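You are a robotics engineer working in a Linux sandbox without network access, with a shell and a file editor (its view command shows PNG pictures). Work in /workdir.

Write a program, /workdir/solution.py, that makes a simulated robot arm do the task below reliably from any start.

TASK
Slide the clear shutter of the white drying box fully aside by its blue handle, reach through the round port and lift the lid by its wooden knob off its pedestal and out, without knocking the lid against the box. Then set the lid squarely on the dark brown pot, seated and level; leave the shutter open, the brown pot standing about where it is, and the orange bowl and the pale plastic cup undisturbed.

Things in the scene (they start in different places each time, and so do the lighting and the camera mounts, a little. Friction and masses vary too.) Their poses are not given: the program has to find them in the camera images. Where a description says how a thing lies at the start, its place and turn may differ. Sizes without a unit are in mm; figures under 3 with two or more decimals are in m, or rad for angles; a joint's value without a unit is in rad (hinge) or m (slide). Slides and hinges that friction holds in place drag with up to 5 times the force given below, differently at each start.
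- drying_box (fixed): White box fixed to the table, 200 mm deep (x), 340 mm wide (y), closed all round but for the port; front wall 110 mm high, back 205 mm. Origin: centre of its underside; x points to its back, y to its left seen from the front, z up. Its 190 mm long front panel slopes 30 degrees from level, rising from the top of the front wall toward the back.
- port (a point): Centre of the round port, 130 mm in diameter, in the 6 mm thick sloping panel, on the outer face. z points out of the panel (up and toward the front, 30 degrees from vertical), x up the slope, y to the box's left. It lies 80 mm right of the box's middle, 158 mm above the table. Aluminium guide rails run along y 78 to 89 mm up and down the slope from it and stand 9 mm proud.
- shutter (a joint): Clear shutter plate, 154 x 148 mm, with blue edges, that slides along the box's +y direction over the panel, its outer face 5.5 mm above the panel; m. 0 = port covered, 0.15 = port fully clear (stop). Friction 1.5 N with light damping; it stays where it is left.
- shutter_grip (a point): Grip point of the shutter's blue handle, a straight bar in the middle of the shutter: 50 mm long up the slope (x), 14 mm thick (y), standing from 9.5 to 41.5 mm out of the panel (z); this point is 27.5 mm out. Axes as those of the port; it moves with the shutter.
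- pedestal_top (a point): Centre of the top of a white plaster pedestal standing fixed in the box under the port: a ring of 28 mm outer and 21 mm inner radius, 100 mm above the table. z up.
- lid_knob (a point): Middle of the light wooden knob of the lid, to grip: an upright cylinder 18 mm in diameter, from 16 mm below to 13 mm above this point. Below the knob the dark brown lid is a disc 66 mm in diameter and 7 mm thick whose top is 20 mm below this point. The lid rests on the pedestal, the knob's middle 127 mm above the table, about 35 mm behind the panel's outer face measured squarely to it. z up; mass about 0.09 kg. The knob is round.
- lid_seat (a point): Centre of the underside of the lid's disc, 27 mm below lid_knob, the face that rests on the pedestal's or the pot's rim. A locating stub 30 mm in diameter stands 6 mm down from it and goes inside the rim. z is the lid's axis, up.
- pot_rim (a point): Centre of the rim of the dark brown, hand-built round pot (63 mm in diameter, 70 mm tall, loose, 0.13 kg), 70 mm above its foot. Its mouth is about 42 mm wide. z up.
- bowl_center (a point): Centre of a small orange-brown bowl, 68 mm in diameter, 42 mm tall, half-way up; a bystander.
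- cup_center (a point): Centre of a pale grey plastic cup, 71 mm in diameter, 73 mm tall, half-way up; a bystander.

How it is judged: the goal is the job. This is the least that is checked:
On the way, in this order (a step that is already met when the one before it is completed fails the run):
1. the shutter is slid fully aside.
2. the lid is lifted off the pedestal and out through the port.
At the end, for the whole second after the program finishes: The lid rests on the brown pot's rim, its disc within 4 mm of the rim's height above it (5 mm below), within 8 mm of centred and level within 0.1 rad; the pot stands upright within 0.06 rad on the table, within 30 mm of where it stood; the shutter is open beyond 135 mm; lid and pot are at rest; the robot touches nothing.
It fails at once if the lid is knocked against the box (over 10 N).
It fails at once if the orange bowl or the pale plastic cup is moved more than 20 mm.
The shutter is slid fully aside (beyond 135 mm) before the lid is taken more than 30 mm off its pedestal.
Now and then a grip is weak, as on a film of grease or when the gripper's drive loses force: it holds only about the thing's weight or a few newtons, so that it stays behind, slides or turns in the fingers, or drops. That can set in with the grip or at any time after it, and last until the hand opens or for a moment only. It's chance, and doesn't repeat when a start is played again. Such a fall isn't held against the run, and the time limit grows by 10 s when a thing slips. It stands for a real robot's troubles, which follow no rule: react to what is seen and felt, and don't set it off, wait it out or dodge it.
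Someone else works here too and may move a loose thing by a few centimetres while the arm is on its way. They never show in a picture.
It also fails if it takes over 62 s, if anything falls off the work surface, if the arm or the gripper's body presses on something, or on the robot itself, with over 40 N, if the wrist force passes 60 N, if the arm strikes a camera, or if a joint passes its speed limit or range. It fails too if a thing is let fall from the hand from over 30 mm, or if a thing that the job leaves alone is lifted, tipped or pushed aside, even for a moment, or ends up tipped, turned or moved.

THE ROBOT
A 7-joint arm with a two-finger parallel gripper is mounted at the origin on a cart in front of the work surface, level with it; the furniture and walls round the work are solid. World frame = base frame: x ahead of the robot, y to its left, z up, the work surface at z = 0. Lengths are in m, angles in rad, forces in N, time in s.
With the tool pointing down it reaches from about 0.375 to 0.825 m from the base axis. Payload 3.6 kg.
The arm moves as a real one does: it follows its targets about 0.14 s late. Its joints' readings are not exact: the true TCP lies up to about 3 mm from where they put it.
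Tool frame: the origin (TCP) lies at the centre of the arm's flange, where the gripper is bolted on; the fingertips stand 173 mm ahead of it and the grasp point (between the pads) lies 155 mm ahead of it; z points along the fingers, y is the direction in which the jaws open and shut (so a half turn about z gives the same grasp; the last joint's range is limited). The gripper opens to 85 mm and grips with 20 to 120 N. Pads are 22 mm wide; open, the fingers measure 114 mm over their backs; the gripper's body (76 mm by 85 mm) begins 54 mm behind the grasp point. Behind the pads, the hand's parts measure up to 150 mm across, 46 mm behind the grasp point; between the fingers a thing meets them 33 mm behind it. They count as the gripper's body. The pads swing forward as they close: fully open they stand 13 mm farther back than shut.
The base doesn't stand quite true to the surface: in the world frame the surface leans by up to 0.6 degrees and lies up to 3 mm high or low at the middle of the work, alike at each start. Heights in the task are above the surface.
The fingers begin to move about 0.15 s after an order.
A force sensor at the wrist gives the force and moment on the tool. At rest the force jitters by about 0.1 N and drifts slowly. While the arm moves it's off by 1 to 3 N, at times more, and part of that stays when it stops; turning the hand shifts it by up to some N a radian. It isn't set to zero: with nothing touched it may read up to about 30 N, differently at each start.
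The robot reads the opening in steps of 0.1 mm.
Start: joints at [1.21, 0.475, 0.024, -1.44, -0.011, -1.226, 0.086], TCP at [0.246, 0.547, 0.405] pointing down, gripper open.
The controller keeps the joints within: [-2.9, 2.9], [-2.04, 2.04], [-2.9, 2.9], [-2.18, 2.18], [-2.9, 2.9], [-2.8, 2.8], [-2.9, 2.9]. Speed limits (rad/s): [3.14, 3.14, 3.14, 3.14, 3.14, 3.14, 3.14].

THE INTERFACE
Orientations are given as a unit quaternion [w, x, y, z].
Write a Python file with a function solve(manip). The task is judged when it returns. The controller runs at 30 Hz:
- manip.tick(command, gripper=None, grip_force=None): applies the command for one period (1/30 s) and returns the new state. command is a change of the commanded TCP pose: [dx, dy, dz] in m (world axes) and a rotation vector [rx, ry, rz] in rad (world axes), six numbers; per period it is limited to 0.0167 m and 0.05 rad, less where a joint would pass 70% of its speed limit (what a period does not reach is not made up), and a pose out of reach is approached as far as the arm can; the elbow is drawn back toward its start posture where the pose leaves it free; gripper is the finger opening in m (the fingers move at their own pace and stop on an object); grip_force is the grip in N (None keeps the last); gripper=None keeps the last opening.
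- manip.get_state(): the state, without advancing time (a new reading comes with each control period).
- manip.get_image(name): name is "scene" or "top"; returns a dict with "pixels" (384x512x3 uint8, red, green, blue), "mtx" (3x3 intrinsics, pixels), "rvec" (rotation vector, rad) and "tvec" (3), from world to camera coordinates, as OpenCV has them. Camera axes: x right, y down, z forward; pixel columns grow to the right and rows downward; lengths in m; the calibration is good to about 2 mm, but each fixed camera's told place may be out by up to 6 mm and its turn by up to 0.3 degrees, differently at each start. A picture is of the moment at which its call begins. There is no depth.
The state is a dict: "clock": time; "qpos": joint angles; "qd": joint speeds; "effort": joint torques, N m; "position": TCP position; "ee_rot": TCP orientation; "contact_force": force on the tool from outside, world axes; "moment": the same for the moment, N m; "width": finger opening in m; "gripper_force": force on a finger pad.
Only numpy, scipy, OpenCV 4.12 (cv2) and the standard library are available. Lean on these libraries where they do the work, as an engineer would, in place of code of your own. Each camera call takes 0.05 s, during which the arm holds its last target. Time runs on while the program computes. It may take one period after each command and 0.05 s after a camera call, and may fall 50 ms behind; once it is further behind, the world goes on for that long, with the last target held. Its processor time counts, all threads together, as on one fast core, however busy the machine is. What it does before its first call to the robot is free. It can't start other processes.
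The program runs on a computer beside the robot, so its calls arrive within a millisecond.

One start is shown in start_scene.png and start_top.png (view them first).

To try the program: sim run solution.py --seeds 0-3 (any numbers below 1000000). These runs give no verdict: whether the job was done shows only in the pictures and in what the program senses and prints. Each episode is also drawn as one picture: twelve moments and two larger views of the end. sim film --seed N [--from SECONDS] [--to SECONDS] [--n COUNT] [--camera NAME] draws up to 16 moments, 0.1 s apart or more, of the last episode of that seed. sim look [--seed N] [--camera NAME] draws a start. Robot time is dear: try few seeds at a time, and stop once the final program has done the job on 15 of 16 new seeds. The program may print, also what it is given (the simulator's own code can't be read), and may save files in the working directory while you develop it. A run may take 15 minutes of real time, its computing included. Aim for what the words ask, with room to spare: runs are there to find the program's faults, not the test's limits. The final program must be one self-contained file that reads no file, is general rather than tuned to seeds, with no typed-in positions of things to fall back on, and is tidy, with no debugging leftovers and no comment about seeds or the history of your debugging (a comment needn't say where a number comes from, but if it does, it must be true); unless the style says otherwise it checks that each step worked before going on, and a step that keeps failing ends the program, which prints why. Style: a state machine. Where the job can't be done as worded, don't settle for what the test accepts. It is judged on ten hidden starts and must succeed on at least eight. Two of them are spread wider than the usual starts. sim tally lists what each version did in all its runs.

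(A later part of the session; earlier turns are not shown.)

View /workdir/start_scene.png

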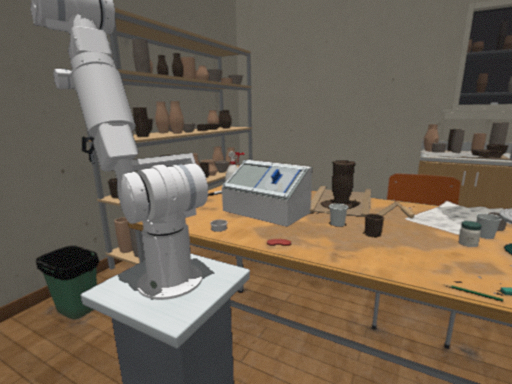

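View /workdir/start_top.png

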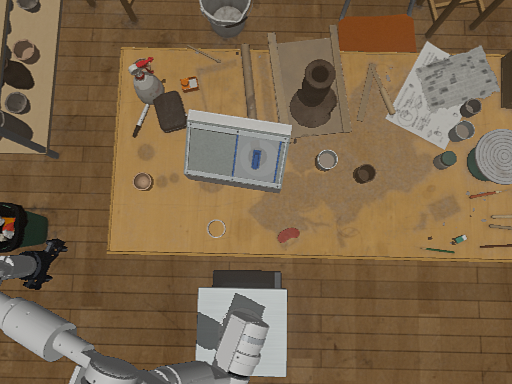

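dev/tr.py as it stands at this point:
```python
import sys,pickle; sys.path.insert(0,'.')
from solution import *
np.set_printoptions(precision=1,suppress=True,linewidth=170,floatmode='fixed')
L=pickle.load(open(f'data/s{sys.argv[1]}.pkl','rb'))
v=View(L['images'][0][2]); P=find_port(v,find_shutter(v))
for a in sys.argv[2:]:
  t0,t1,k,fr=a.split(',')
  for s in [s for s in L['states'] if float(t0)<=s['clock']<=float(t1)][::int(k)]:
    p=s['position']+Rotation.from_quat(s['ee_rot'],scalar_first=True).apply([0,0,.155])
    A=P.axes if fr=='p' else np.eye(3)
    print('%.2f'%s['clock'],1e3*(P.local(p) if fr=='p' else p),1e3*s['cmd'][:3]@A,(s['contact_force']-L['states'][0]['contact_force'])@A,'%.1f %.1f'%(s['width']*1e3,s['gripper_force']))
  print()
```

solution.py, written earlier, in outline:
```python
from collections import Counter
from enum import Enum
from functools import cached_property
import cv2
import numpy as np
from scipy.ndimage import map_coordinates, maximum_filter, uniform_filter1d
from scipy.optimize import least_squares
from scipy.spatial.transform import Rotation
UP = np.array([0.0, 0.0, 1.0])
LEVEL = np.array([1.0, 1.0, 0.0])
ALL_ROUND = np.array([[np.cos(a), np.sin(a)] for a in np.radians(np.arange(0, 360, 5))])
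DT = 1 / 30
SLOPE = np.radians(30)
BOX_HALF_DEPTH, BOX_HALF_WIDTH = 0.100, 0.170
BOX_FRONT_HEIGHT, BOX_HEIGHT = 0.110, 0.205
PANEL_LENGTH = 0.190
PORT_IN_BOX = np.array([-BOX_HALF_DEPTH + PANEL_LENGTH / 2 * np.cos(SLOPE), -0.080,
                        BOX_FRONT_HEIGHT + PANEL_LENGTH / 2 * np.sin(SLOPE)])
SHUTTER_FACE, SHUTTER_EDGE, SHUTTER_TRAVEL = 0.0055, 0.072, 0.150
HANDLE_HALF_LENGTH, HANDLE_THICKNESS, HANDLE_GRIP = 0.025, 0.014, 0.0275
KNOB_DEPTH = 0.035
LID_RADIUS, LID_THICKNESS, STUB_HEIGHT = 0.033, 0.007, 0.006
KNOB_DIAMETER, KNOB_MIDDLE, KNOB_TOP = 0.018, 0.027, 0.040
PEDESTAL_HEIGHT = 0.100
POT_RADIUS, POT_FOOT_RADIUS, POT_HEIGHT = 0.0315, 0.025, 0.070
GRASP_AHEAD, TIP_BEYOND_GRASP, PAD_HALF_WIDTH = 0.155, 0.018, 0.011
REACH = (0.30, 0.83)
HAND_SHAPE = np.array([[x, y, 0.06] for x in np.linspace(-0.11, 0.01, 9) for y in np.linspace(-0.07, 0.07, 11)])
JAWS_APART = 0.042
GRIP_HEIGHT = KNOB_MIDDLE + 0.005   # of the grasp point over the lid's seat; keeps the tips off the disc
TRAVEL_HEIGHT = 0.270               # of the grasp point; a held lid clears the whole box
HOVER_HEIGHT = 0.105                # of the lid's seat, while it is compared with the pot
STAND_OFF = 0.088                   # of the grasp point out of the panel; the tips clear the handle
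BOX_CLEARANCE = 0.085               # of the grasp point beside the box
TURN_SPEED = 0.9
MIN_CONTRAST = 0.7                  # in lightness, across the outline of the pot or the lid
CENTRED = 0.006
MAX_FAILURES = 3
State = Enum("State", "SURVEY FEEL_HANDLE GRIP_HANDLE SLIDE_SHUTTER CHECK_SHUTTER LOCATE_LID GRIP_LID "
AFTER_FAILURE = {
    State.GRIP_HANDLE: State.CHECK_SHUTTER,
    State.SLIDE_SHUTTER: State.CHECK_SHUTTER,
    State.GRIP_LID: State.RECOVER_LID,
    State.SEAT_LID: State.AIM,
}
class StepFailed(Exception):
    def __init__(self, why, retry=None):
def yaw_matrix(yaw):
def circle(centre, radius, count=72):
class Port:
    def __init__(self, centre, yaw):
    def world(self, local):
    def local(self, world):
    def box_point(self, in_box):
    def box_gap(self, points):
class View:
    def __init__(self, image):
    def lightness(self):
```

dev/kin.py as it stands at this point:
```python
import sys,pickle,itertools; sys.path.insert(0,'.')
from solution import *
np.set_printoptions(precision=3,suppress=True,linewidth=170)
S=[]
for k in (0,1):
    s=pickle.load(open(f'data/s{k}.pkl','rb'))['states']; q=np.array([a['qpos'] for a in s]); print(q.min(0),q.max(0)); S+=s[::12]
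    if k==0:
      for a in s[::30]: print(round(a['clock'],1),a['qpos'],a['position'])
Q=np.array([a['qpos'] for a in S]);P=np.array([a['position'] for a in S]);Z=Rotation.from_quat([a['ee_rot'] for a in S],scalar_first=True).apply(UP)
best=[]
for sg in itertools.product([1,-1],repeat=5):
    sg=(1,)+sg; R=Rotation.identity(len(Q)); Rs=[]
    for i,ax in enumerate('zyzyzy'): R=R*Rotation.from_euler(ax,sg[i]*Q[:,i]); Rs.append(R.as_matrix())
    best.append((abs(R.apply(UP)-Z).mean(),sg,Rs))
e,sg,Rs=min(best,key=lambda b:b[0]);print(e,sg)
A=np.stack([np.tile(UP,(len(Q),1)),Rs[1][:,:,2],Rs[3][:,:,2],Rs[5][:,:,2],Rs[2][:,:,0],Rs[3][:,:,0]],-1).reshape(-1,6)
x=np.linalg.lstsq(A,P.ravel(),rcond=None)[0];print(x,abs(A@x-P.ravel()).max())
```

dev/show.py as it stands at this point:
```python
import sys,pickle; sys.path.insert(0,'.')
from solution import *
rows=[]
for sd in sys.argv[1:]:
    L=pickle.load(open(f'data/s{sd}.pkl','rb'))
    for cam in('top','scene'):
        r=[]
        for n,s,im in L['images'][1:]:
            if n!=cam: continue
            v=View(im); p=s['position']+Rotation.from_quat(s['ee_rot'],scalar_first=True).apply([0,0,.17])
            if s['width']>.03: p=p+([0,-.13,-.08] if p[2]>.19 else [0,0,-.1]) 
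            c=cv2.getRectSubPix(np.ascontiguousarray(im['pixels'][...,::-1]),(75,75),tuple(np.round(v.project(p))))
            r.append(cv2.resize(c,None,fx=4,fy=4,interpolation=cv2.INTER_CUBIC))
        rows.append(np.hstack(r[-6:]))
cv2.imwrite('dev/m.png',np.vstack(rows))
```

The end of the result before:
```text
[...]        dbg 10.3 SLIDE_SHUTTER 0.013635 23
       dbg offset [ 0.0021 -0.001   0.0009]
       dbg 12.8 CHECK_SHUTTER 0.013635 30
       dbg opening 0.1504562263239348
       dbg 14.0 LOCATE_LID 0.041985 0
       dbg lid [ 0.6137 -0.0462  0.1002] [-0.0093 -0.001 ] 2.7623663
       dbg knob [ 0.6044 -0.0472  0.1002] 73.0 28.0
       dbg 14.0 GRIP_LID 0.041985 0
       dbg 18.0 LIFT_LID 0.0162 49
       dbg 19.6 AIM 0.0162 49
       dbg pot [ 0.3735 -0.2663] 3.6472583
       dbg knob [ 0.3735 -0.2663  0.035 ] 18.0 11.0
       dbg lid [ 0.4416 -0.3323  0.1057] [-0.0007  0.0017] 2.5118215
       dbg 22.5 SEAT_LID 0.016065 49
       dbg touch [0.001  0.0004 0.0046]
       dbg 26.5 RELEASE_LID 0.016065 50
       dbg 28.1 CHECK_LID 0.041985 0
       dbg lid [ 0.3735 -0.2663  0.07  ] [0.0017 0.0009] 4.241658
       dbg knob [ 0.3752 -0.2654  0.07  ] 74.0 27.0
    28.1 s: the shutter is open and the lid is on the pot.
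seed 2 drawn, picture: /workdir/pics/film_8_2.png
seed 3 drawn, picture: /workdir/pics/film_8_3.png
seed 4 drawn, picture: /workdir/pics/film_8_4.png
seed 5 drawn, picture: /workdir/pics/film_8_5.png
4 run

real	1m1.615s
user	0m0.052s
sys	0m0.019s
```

```bash
cd /workdir; cat > dev/pk.py <<'E'
import sys,pickle; sys.path.insert(0,'.')
from solution import *
np.set_printoptions(precision=2,suppress=True,linewidth=170)
for k in sys.argv[1:]:
    S=pickle.load(open(f'data/s{k}.pkl','rb'))['states']; t=np.array([a['clock'] for a in S]); F=np.array([a['contact_force'] for a in S]); q=np.array([a['qpos'] for a in S]);qd=np.array([a['qd'] for a in S])
    f=np.linalg.norm(F-F[95],axis=1)
    print(k,' '.join('%d:%.0f'%(i,f[(t>=i)&(t<i+1)].max()) for i in range(3,int(t[-1]))))
    i=abs(qd).max(1).argmax();print('  q',q.min(0),q.max(0),'qd',round(t[i],1),qd[i])
E
python3 dev/pk.py 2 3 4 5; python3 dev/tr.py 3 10.1,13.9,3,p; python3 dev/tr.py 5 17,19,3,w 25.9,26.8,1,w
cat > dev/show.py <<'E'
import sys,pickle; sys.path.insert(0,'.')
from solution import *
rows=[]
for sd in sys.argv[1:]:
    L=pickle.load(open(f'data/s{sd}.pkl','rb')); r=[]
    for n,s,im in L['images'][-3:]:
        v=View(im); R=Rotation.from_quat(s['ee_rot'],scalar_first=True); p=s['position']+R.apply([0,0,.17])
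        if s['width']>.03: p=p+R.apply([0,.15 if p[2]>.2 else 0,.1])
        c=cv2.getRectSubPix(np.ascontiguousarray(im['pixels'][...,::-1]),(75,75),tuple(np.round(v.project(p))))
        r.append(cv2.putText(cv2.resize(c,None,fx=4,fy=4,interpolation=cv2.INTER_CUBIC),sd,(5,20),0,.7,(0,255,0),2))
    rows.append(np.hstack(r))
if len(rows)%2: rows.append(rows[0]*0)
cv2.imwrite('dev/m.png',np.vstack([np.hstack(rows[i:i+2]) for i in range(0,len(rows),2)]))
E
python3 dev/show.py 2 3 4 5; sim tally
```

View /workdir/dev/m.png

View /workdir/pics/film_8_5.png

```text
2 3:2 4:1 5:17 6:1 7:6 8:1 9:1 10:31 11:10 12:10 13:25 14:2 15:3 16:2 17:1 18:9 19:2 20:3 21:3 22:2 23:2 24:2 25:2 26:2 27:8
  q [-0.92  0.09 -0.61 -2.06 -0.13 -1.23 -2.25] [ 1.22  0.5   0.09 -1.44  0.68 -0.17  0.59] qd 20.6 [-0.88 -0.2   0.02 -0.07  0.99 -0.53 -2.19]
3 3:2 4:1 5:18 6:1 7:5 8:1 9:1 10:25 11:22 12:9 13:34 14:1 15:2 16:2 17:1 18:7 19:2 20:3 21:2 22:3 23:2 24:2 25:1 26:6 27:3
  q [-0.06  0.11 -0.54 -2.06 -0.41 -1.23 -0.65] [ 1.21  0.83  0.03 -1.38  0.53 -0.26  1.93] qd 20.8 [ 1.32  0.04 -0.53 -0.13 -1.    0.04  2.03]
4 3:1 4:1 5:1 6:13 7:5 8:1 9:1 10:25 11:9 12:12 13:25 14:2 15:3 16:2 17:1 18:8 19:2 20:3 21:2 22:4 23:2 24:3 25:2 26:7 27:2
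  q [ 0.16  0.17 -0.55 -1.97 -0.47 -1.23  0.08] [ 1.4   0.73  0.03 -1.44  0.09 -0.21  2.06] qd 20.6 [ 1.16 -0.06 -0.46 -0.25 -0.68 -0.11  1.5 ]
5 3:1 4:1 5:13 6:1 7:5 8:1 9:1 10:23 11:11 12:27 13:4 14:2 15:2 16:1 17:8 18:2 19:2 20:3 21:3 22:2 23:3 24:2 25:2 26:9 27:3
  q [-1.04  0.18 -0.5  -1.99 -0.12 -1.23 -2.09] [ 1.21  0.54  0.11 -1.44  0.65 -0.2   0.55] qd 20.2 [-1.11 -0.13  0.31  0.    0.89 -0.39 -1.96]
   dbg box 45.59293
10.12 [ 1.3 11.9 35.3] [0.0 0.0 0.0] [-0.1 -0.9 -0.1] 42.0 0.0
10.22 [ 1.3 11.9 35.3] [0.0 0.0 0.0] [ 0.1 -0.9  0.0] 31.2 0.0
10.32 [ 1.3 12.5 35.3] [0.0 0.0 0.0] [-2.7  6.4  6.2] 16.2 3.0
10.42 [ 1.4 13.0 35.4] [0.0 0.0 0.0] [-1.7  4.2  6.6] 13.6 24.0
10.52 [ 1.4 13.0 35.4] [0.0 0.7 0.0] [-1.4  4.0  4.8] 13.6 23.8
10.62 [ 1.3 13.1 35.4] [0.0 1.7 0.0] [-0.8 -1.0  2.9] 13.6 23.7
10.72 [ 1.3 13.1 35.5] [ 0.0  2.7 -0.0] [  2.5  -3.3 -10.0] 13.6 23.5
10.82 [ 1.4 15.1 35.6] [-0.0  3.3 -0.2] [  1.8  -8.8 -22.7] 13.6 23.4
10.92 [ 1.4 23.6 35.6] [-0.0  3.3 -0.2] [  1.6  -9.2 -18.4] 13.6 23.9
11.02 [ 1.5 33.7 35.6] [-0.0  3.3 -0.2] [  2.1  -9.0 -20.9] 13.6 23.1
11.12 [ 1.6 44.3 35.6] [-0.0  3.3 -0.2] [  0.7  -8.0 -15.5] 13.6 23.2
11.22 [ 1.6 52.2 35.6] [-0.0  3.3 -0.2] [  1.3  -8.5 -15.0] 13.6 24.7
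11.32 [ 1.7 61.5 35.6] [ 0.0  3.3 -0.1] [-1.4 -8.5 -4.4] 13.6 26.7
11.42 [ 1.7 71.1 35.6] [ 0.0  3.3 -0.0] [-1.4 -8.7  1.2] 13.6 27.6
11.52 [ 1.8 80.9 35.6] [-0.0  3.3  0.0] [-2.2 -8.3  3.8] 13.6 28.1
11.62 [ 1.9 90.9 35.6] [-0.0  3.3  0.1] [-2.2 -8.6  4.7] 13.6 28.3
11.72 [  1.9 100.8  35.6] [0.0 3.1 0.0] [-1.8 -8.1  5.1] 13.6 28.3
11.82 [  1.9 110.6  35.6] [-0.0  2.3  0.0] [ 0.3 -8.5  4.4] 13.6 28.1
11.92 [  1.9 118.8  35.7] [-0.0  1.7  0.0] [ 5.0 -8.1  3.6] 13.6 27.6
12.02 [  2.0 125.1  35.7] [0.0 1.2 0.0] [ 4.4 -8.4  2.1] 13.6 27.4
12.12 [  2.0 129.8  35.7] [0.0 0.9 0.0] [ 4.9 -8.0  1.9] 13.6 27.3
12.22 [  2.0 133.2  35.7] [-0.0  0.8  0.0] [ 4.3 -8.5  1.6] 13.6 27.2
12.32 [  2.1 135.9  35.8] [0.0 0.8 0.0] [ 4.5 -8.2  0.8] 13.6 27.3
12.42 [  2.1 138.4  35.8] [0.0 0.8 0.0] [ 4.8 -8.2  0.6] 13.6 27.3
12.52 [  2.1 140.8  35.8] [0.0 0.8 0.0] [ 4.5 -8.5  1.0] 13.6 27.4
12.62 [  2.1 143.3  35.8] [0.0 0.8 0.0] [ 4.8 -8.3  0.9] 13.6 27.4
12.72 [  2.1 145.8  35.8] [0.0 0.8 0.0] [ 4.6 -7.9  1.3] 13.6 27.4
12.82 [  2.1 148.3  35.8] [0.0 0.8 0.0] [ 4.3 -8.3  1.2] 13.6 27.4
12.92 [  2.2 150.7  35.8] [0.0 0.8 0.0] [ 4.8 -8.0  1.2] 13.6 27.5
13.02 [  2.2 153.2  35.8] [0.0 0.8 0.0] [ 4.3 -8.2  1.9] 13.6 27.6
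13.12 [  2.2 154.2  35.8] [ 0.0  0.8 -0.0] [  4.9 -14.6  -1.5] 13.6 28.4
13.22 [  2.2 154.3  35.9] [ 0.0  0.8 -0.0] [  6.0 -20.6  -3.5] 13.6 30.4
13.32 [  2.2 154.4  35.9] [-0.0 -1.5  0.0] [  6.4 -25.4  -3.0] 13.6 32.8
13.42 [  2.2 154.2  35.7] [-0.0 -3.1  0.0] [  2.1 -15.4  13.6] 13.6 34.0
13.52 [  2.3 154.0  35.6] [0.0 0.0 0.0] [-5.0 -3.6 31.0] 13.6 31.2
13.62 [  2.2 153.9  35.6] [0.0 0.0 0.0] [-5.1 -3.2 27.8] 13.6 29.0
13.72 [  2.0 154.9  34.6] [0.0 0.0 0.0] [-0.8 -1.5  1.3] 24.4 0.0
13.82 [  1.9 154.8  34.2] [0.0 0.0 0.0] [ 1.0 -1.4  0.6] 39.4 0.0

   dbg box 38.903465
17.02 [607.5 -48.0 134.8] [0.0 0.0 0.0] [-0.1 -0.3  0.5] 42.0 0.0
17.12 [607.5 -47.9 134.8] [0.0 0.0 0.0] [ 0.0 -0.6  0.4] 42.0 0.0
17.22 [607.5 -47.9 134.8] [0.0 0.0 0.0] [ 0.1 -0.4  0.4] 42.0 0.0
17.32 [607.5 -47.9 134.7] [0.0 0.0 0.0] [-0.0 -0.4  0.4] 42.0 0.0
17.42 [607.6 -47.9 134.7] [0.0 0.0 0.0] [-0.2 -0.5  0.4] 42.0 0.0
17.52 [607.6 -47.9 134.7] [0.0 0.0 0.0] [ 0.2 -0.4  0.2] 42.0 0.0
17.62 [607.6 -48.0 134.7] [0.0 0.0 0.0] [-0.3 -0.4  0.2] 42.0 0.0
17.72 [607.5 -48.2 134.8] [0.0 0.0 0.0] [ 0.1 -0.4  0.1] 40.6 0.0
17.82 [607.5 -48.2 134.8] [0.0 0.0 0.0] [ 0.1 -0.5  0.2] 26.2 0.0
17.92 [607.7 -48.1 135.0] [0.0 0.0 0.0] [-1.8  0.1  6.8] 16.2 49.6
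18.02 [607.7 -48.1 135.0] [0.0 0.0 0.0] [ 0.6 -0.8  0.8] 16.2 48.8
18.12 [607.7 -48.1 135.0] [0.0 0.0 0.7] [ 0.4 -0.8  0.6] 16.2 48.8
18.22 [607.4 -48.0 135.0] [0.0 0.0 1.8] [ 0.1 -0.8  0.1] 16.2 48.8
18.32 [606.4 -47.8 136.0] [-0.2  0.1  2.8] [-0.6 -0.3 -1.3] 16.2 48.8
18.42 [606.3 -48.0 142.9] [-0.4  0.2  3.9] [ 0.5 -0.5 -0.7] 16.2 48.7
18.52 [605.9 -48.0 153.5] [-0.5  0.2  3.9] [ 0.8 -1.5 -1.3] 16.2 48.7
18.62 [605.0 -47.4 165.5] [-0.4  0.2  3.9] [-0.1 -0.2  0.0] 16.2 48.7
18.72 [603.9 -46.4 177.6] [-0.2  0.1  3.9] [ 0.2 -0.5 -0.6] 16.2 48.7
18.82 [603.0 -45.2 189.4] [-0.0  0.0  3.9] [ 0.3  0.4 -0.9] 16.2 48.7
18.92 [602.5 -45.1 201.2] [0.0 0.0 3.9] [-0.4 -0.2 -0.7] 16.2 48.7

25.90 [ 377.3 -268.5  114.7] [ 0.0  0.0 -0.5] [-1.0 -1.4 -0.7] 16.1 48.8
25.93 [ 377.3 -268.5  114.3] [ 0.0  0.0 -0.5] [-0.9 -1.3 -0.7] 16.1 48.8
25.97 [ 377.3 -268.5  113.8] [ 0.0  0.0 -0.5] [-0.5 -1.5 -0.4] 16.1 48.8
26.00 [ 377.3 -268.5  113.3] [ 0.0  0.0 -0.5] [-0.7 -1.3 -0.7] 16.1 48.8
26.03 [ 377.2 -268.5  112.9] [ 0.0  0.0 -0.5] [-0.8 -1.2 -0.2] 16.1 48.8
26.07 [ 377.2 -268.5  112.4] [ 0.0  0.0 -0.5] [-0.9 -1.5 -0.3] 16.1 48.8
26.10 [ 377.2 -268.5  112.0] [ 0.0  0.0 -0.5] [-0.7 -1.4 -0.4] 16.1 48.8
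26.13 [ 377.2 -268.5  111.5] [ 0.0  0.0 -0.5] [-0.5 -1.0 -0.4] 16.1 48.8
26.17 [ 377.2 -268.5  111.0] [ 0.0  0.0 -0.5] [-1.1 -1.3 -0.4] 16.1 48.8
26.20 [ 377.2 -268.5  110.6] [ 0.0  0.0 -0.5] [-0.6 -1.2 -0.5] 16.1 48.8
26.23 [ 377.2 -268.5  110.1] [ 0.0  0.0 -0.5] [-0.4 -1.2 -0.7] 16.1 48.8
26.27 [ 377.2 -268.5  109.6] [ 0.0  0.0 -0.5] [-0.7 -1.3 -0.8] 16.1 48.8
26.30 [ 377.2 -268.5  109.2] [ 0.0  0.0 -0.5] [-0.6 -1.2 -0.7] 16.1 48.8
26.33 [ 377.2 -268.5  108.7] [ 0.0  0.0 -0.5] [-0.4 -1.4 -0.7] 16.1 48.8
26.37 [ 377.3 -268.5  108.2] [ 0.0  0.0 -0.5] [-0.4 -1.0 -0.7] 16.1 48.8
26.40 [ 377.3 -268.5  107.8] [ 0.0  0.0 -0.5] [-0.7 -1.5  0.1] 16.1 48.9
26.43 [ 377.4 -268.5  107.5] [ 0.0  0.0 -0.5] [-1.5 -1.3  5.8] 16.1 49.5
26.47 [ 377.4 -268.4  107.5] [0.0 0.0 3.7] [-1.6 -1.8  8.8] 16.1 49.7
26.50 [ 377.4 -268.4  107.5] [0.0 0.0 0.0] [-0.9 -1.3  7.6] 16.1 49.5
26.53 [ 377.2 -268.6  107.5] [0.0 0.0 0.0] [-1.0 -1.0  6.2] 16.1 49.4
26.57 [ 377.2 -268.7  107.5] [0.0 0.0 0.0] [-0.6 -0.5  5.4] 16.1 49.3
26.60 [ 377.2 -268.7  107.5] [0.0 0.0 0.0] [-0.7 -0.8  4.9] 16.1 49.3
26.63 [ 377.3 -268.8  107.4] [0.0 0.0 0.0] [-0.8 -0.5  3.5] 17.4 7.5
26.67 [ 377.0 -268.8  107.2] [0.0 0.0 0.0] [-0.9 -0.9  0.3] 22.0 0.0
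26.70 [ 377.1 -268.6  107.3] [0.0 0.0 0.0] [-0.4 -2.0  0.5] 26.9 0.0
26.73 [ 377.1 -268.3  107.2] [0.0 0.0 0.0] [-0.9 -1.2  0.1] 31.9 0.0
26.77 [ 377.1 -268.1  107.3] [0.0 0.0 0.0] [-0.3 -1.3  0.3] 36.9 0.0
26.80 [ 377.1 -267.9  107.3] [0.0 0.0 0.0] [-0.7 -1.0  0.1] 41.2 0.0

version 1, dev/grab.py: 2 runs, on seeds 0-1; peak wrist force 0 N, highest fall 0 mm, largest shift of a thing to be left alone 0 mm
version 2, dev/logged.py: 2 runs, on seeds 0-1; peak wrist force 43 N, highest fall 0 mm, largest shift of a thing to be left alone 0 mm
version 3, dev/logged.py: 4 runs, on seeds 2-5; peak wrist force 32 N, highest fall 0 mm, largest shift of a thing to be left alone 0 mm
The program as it stands hasn't run.
```

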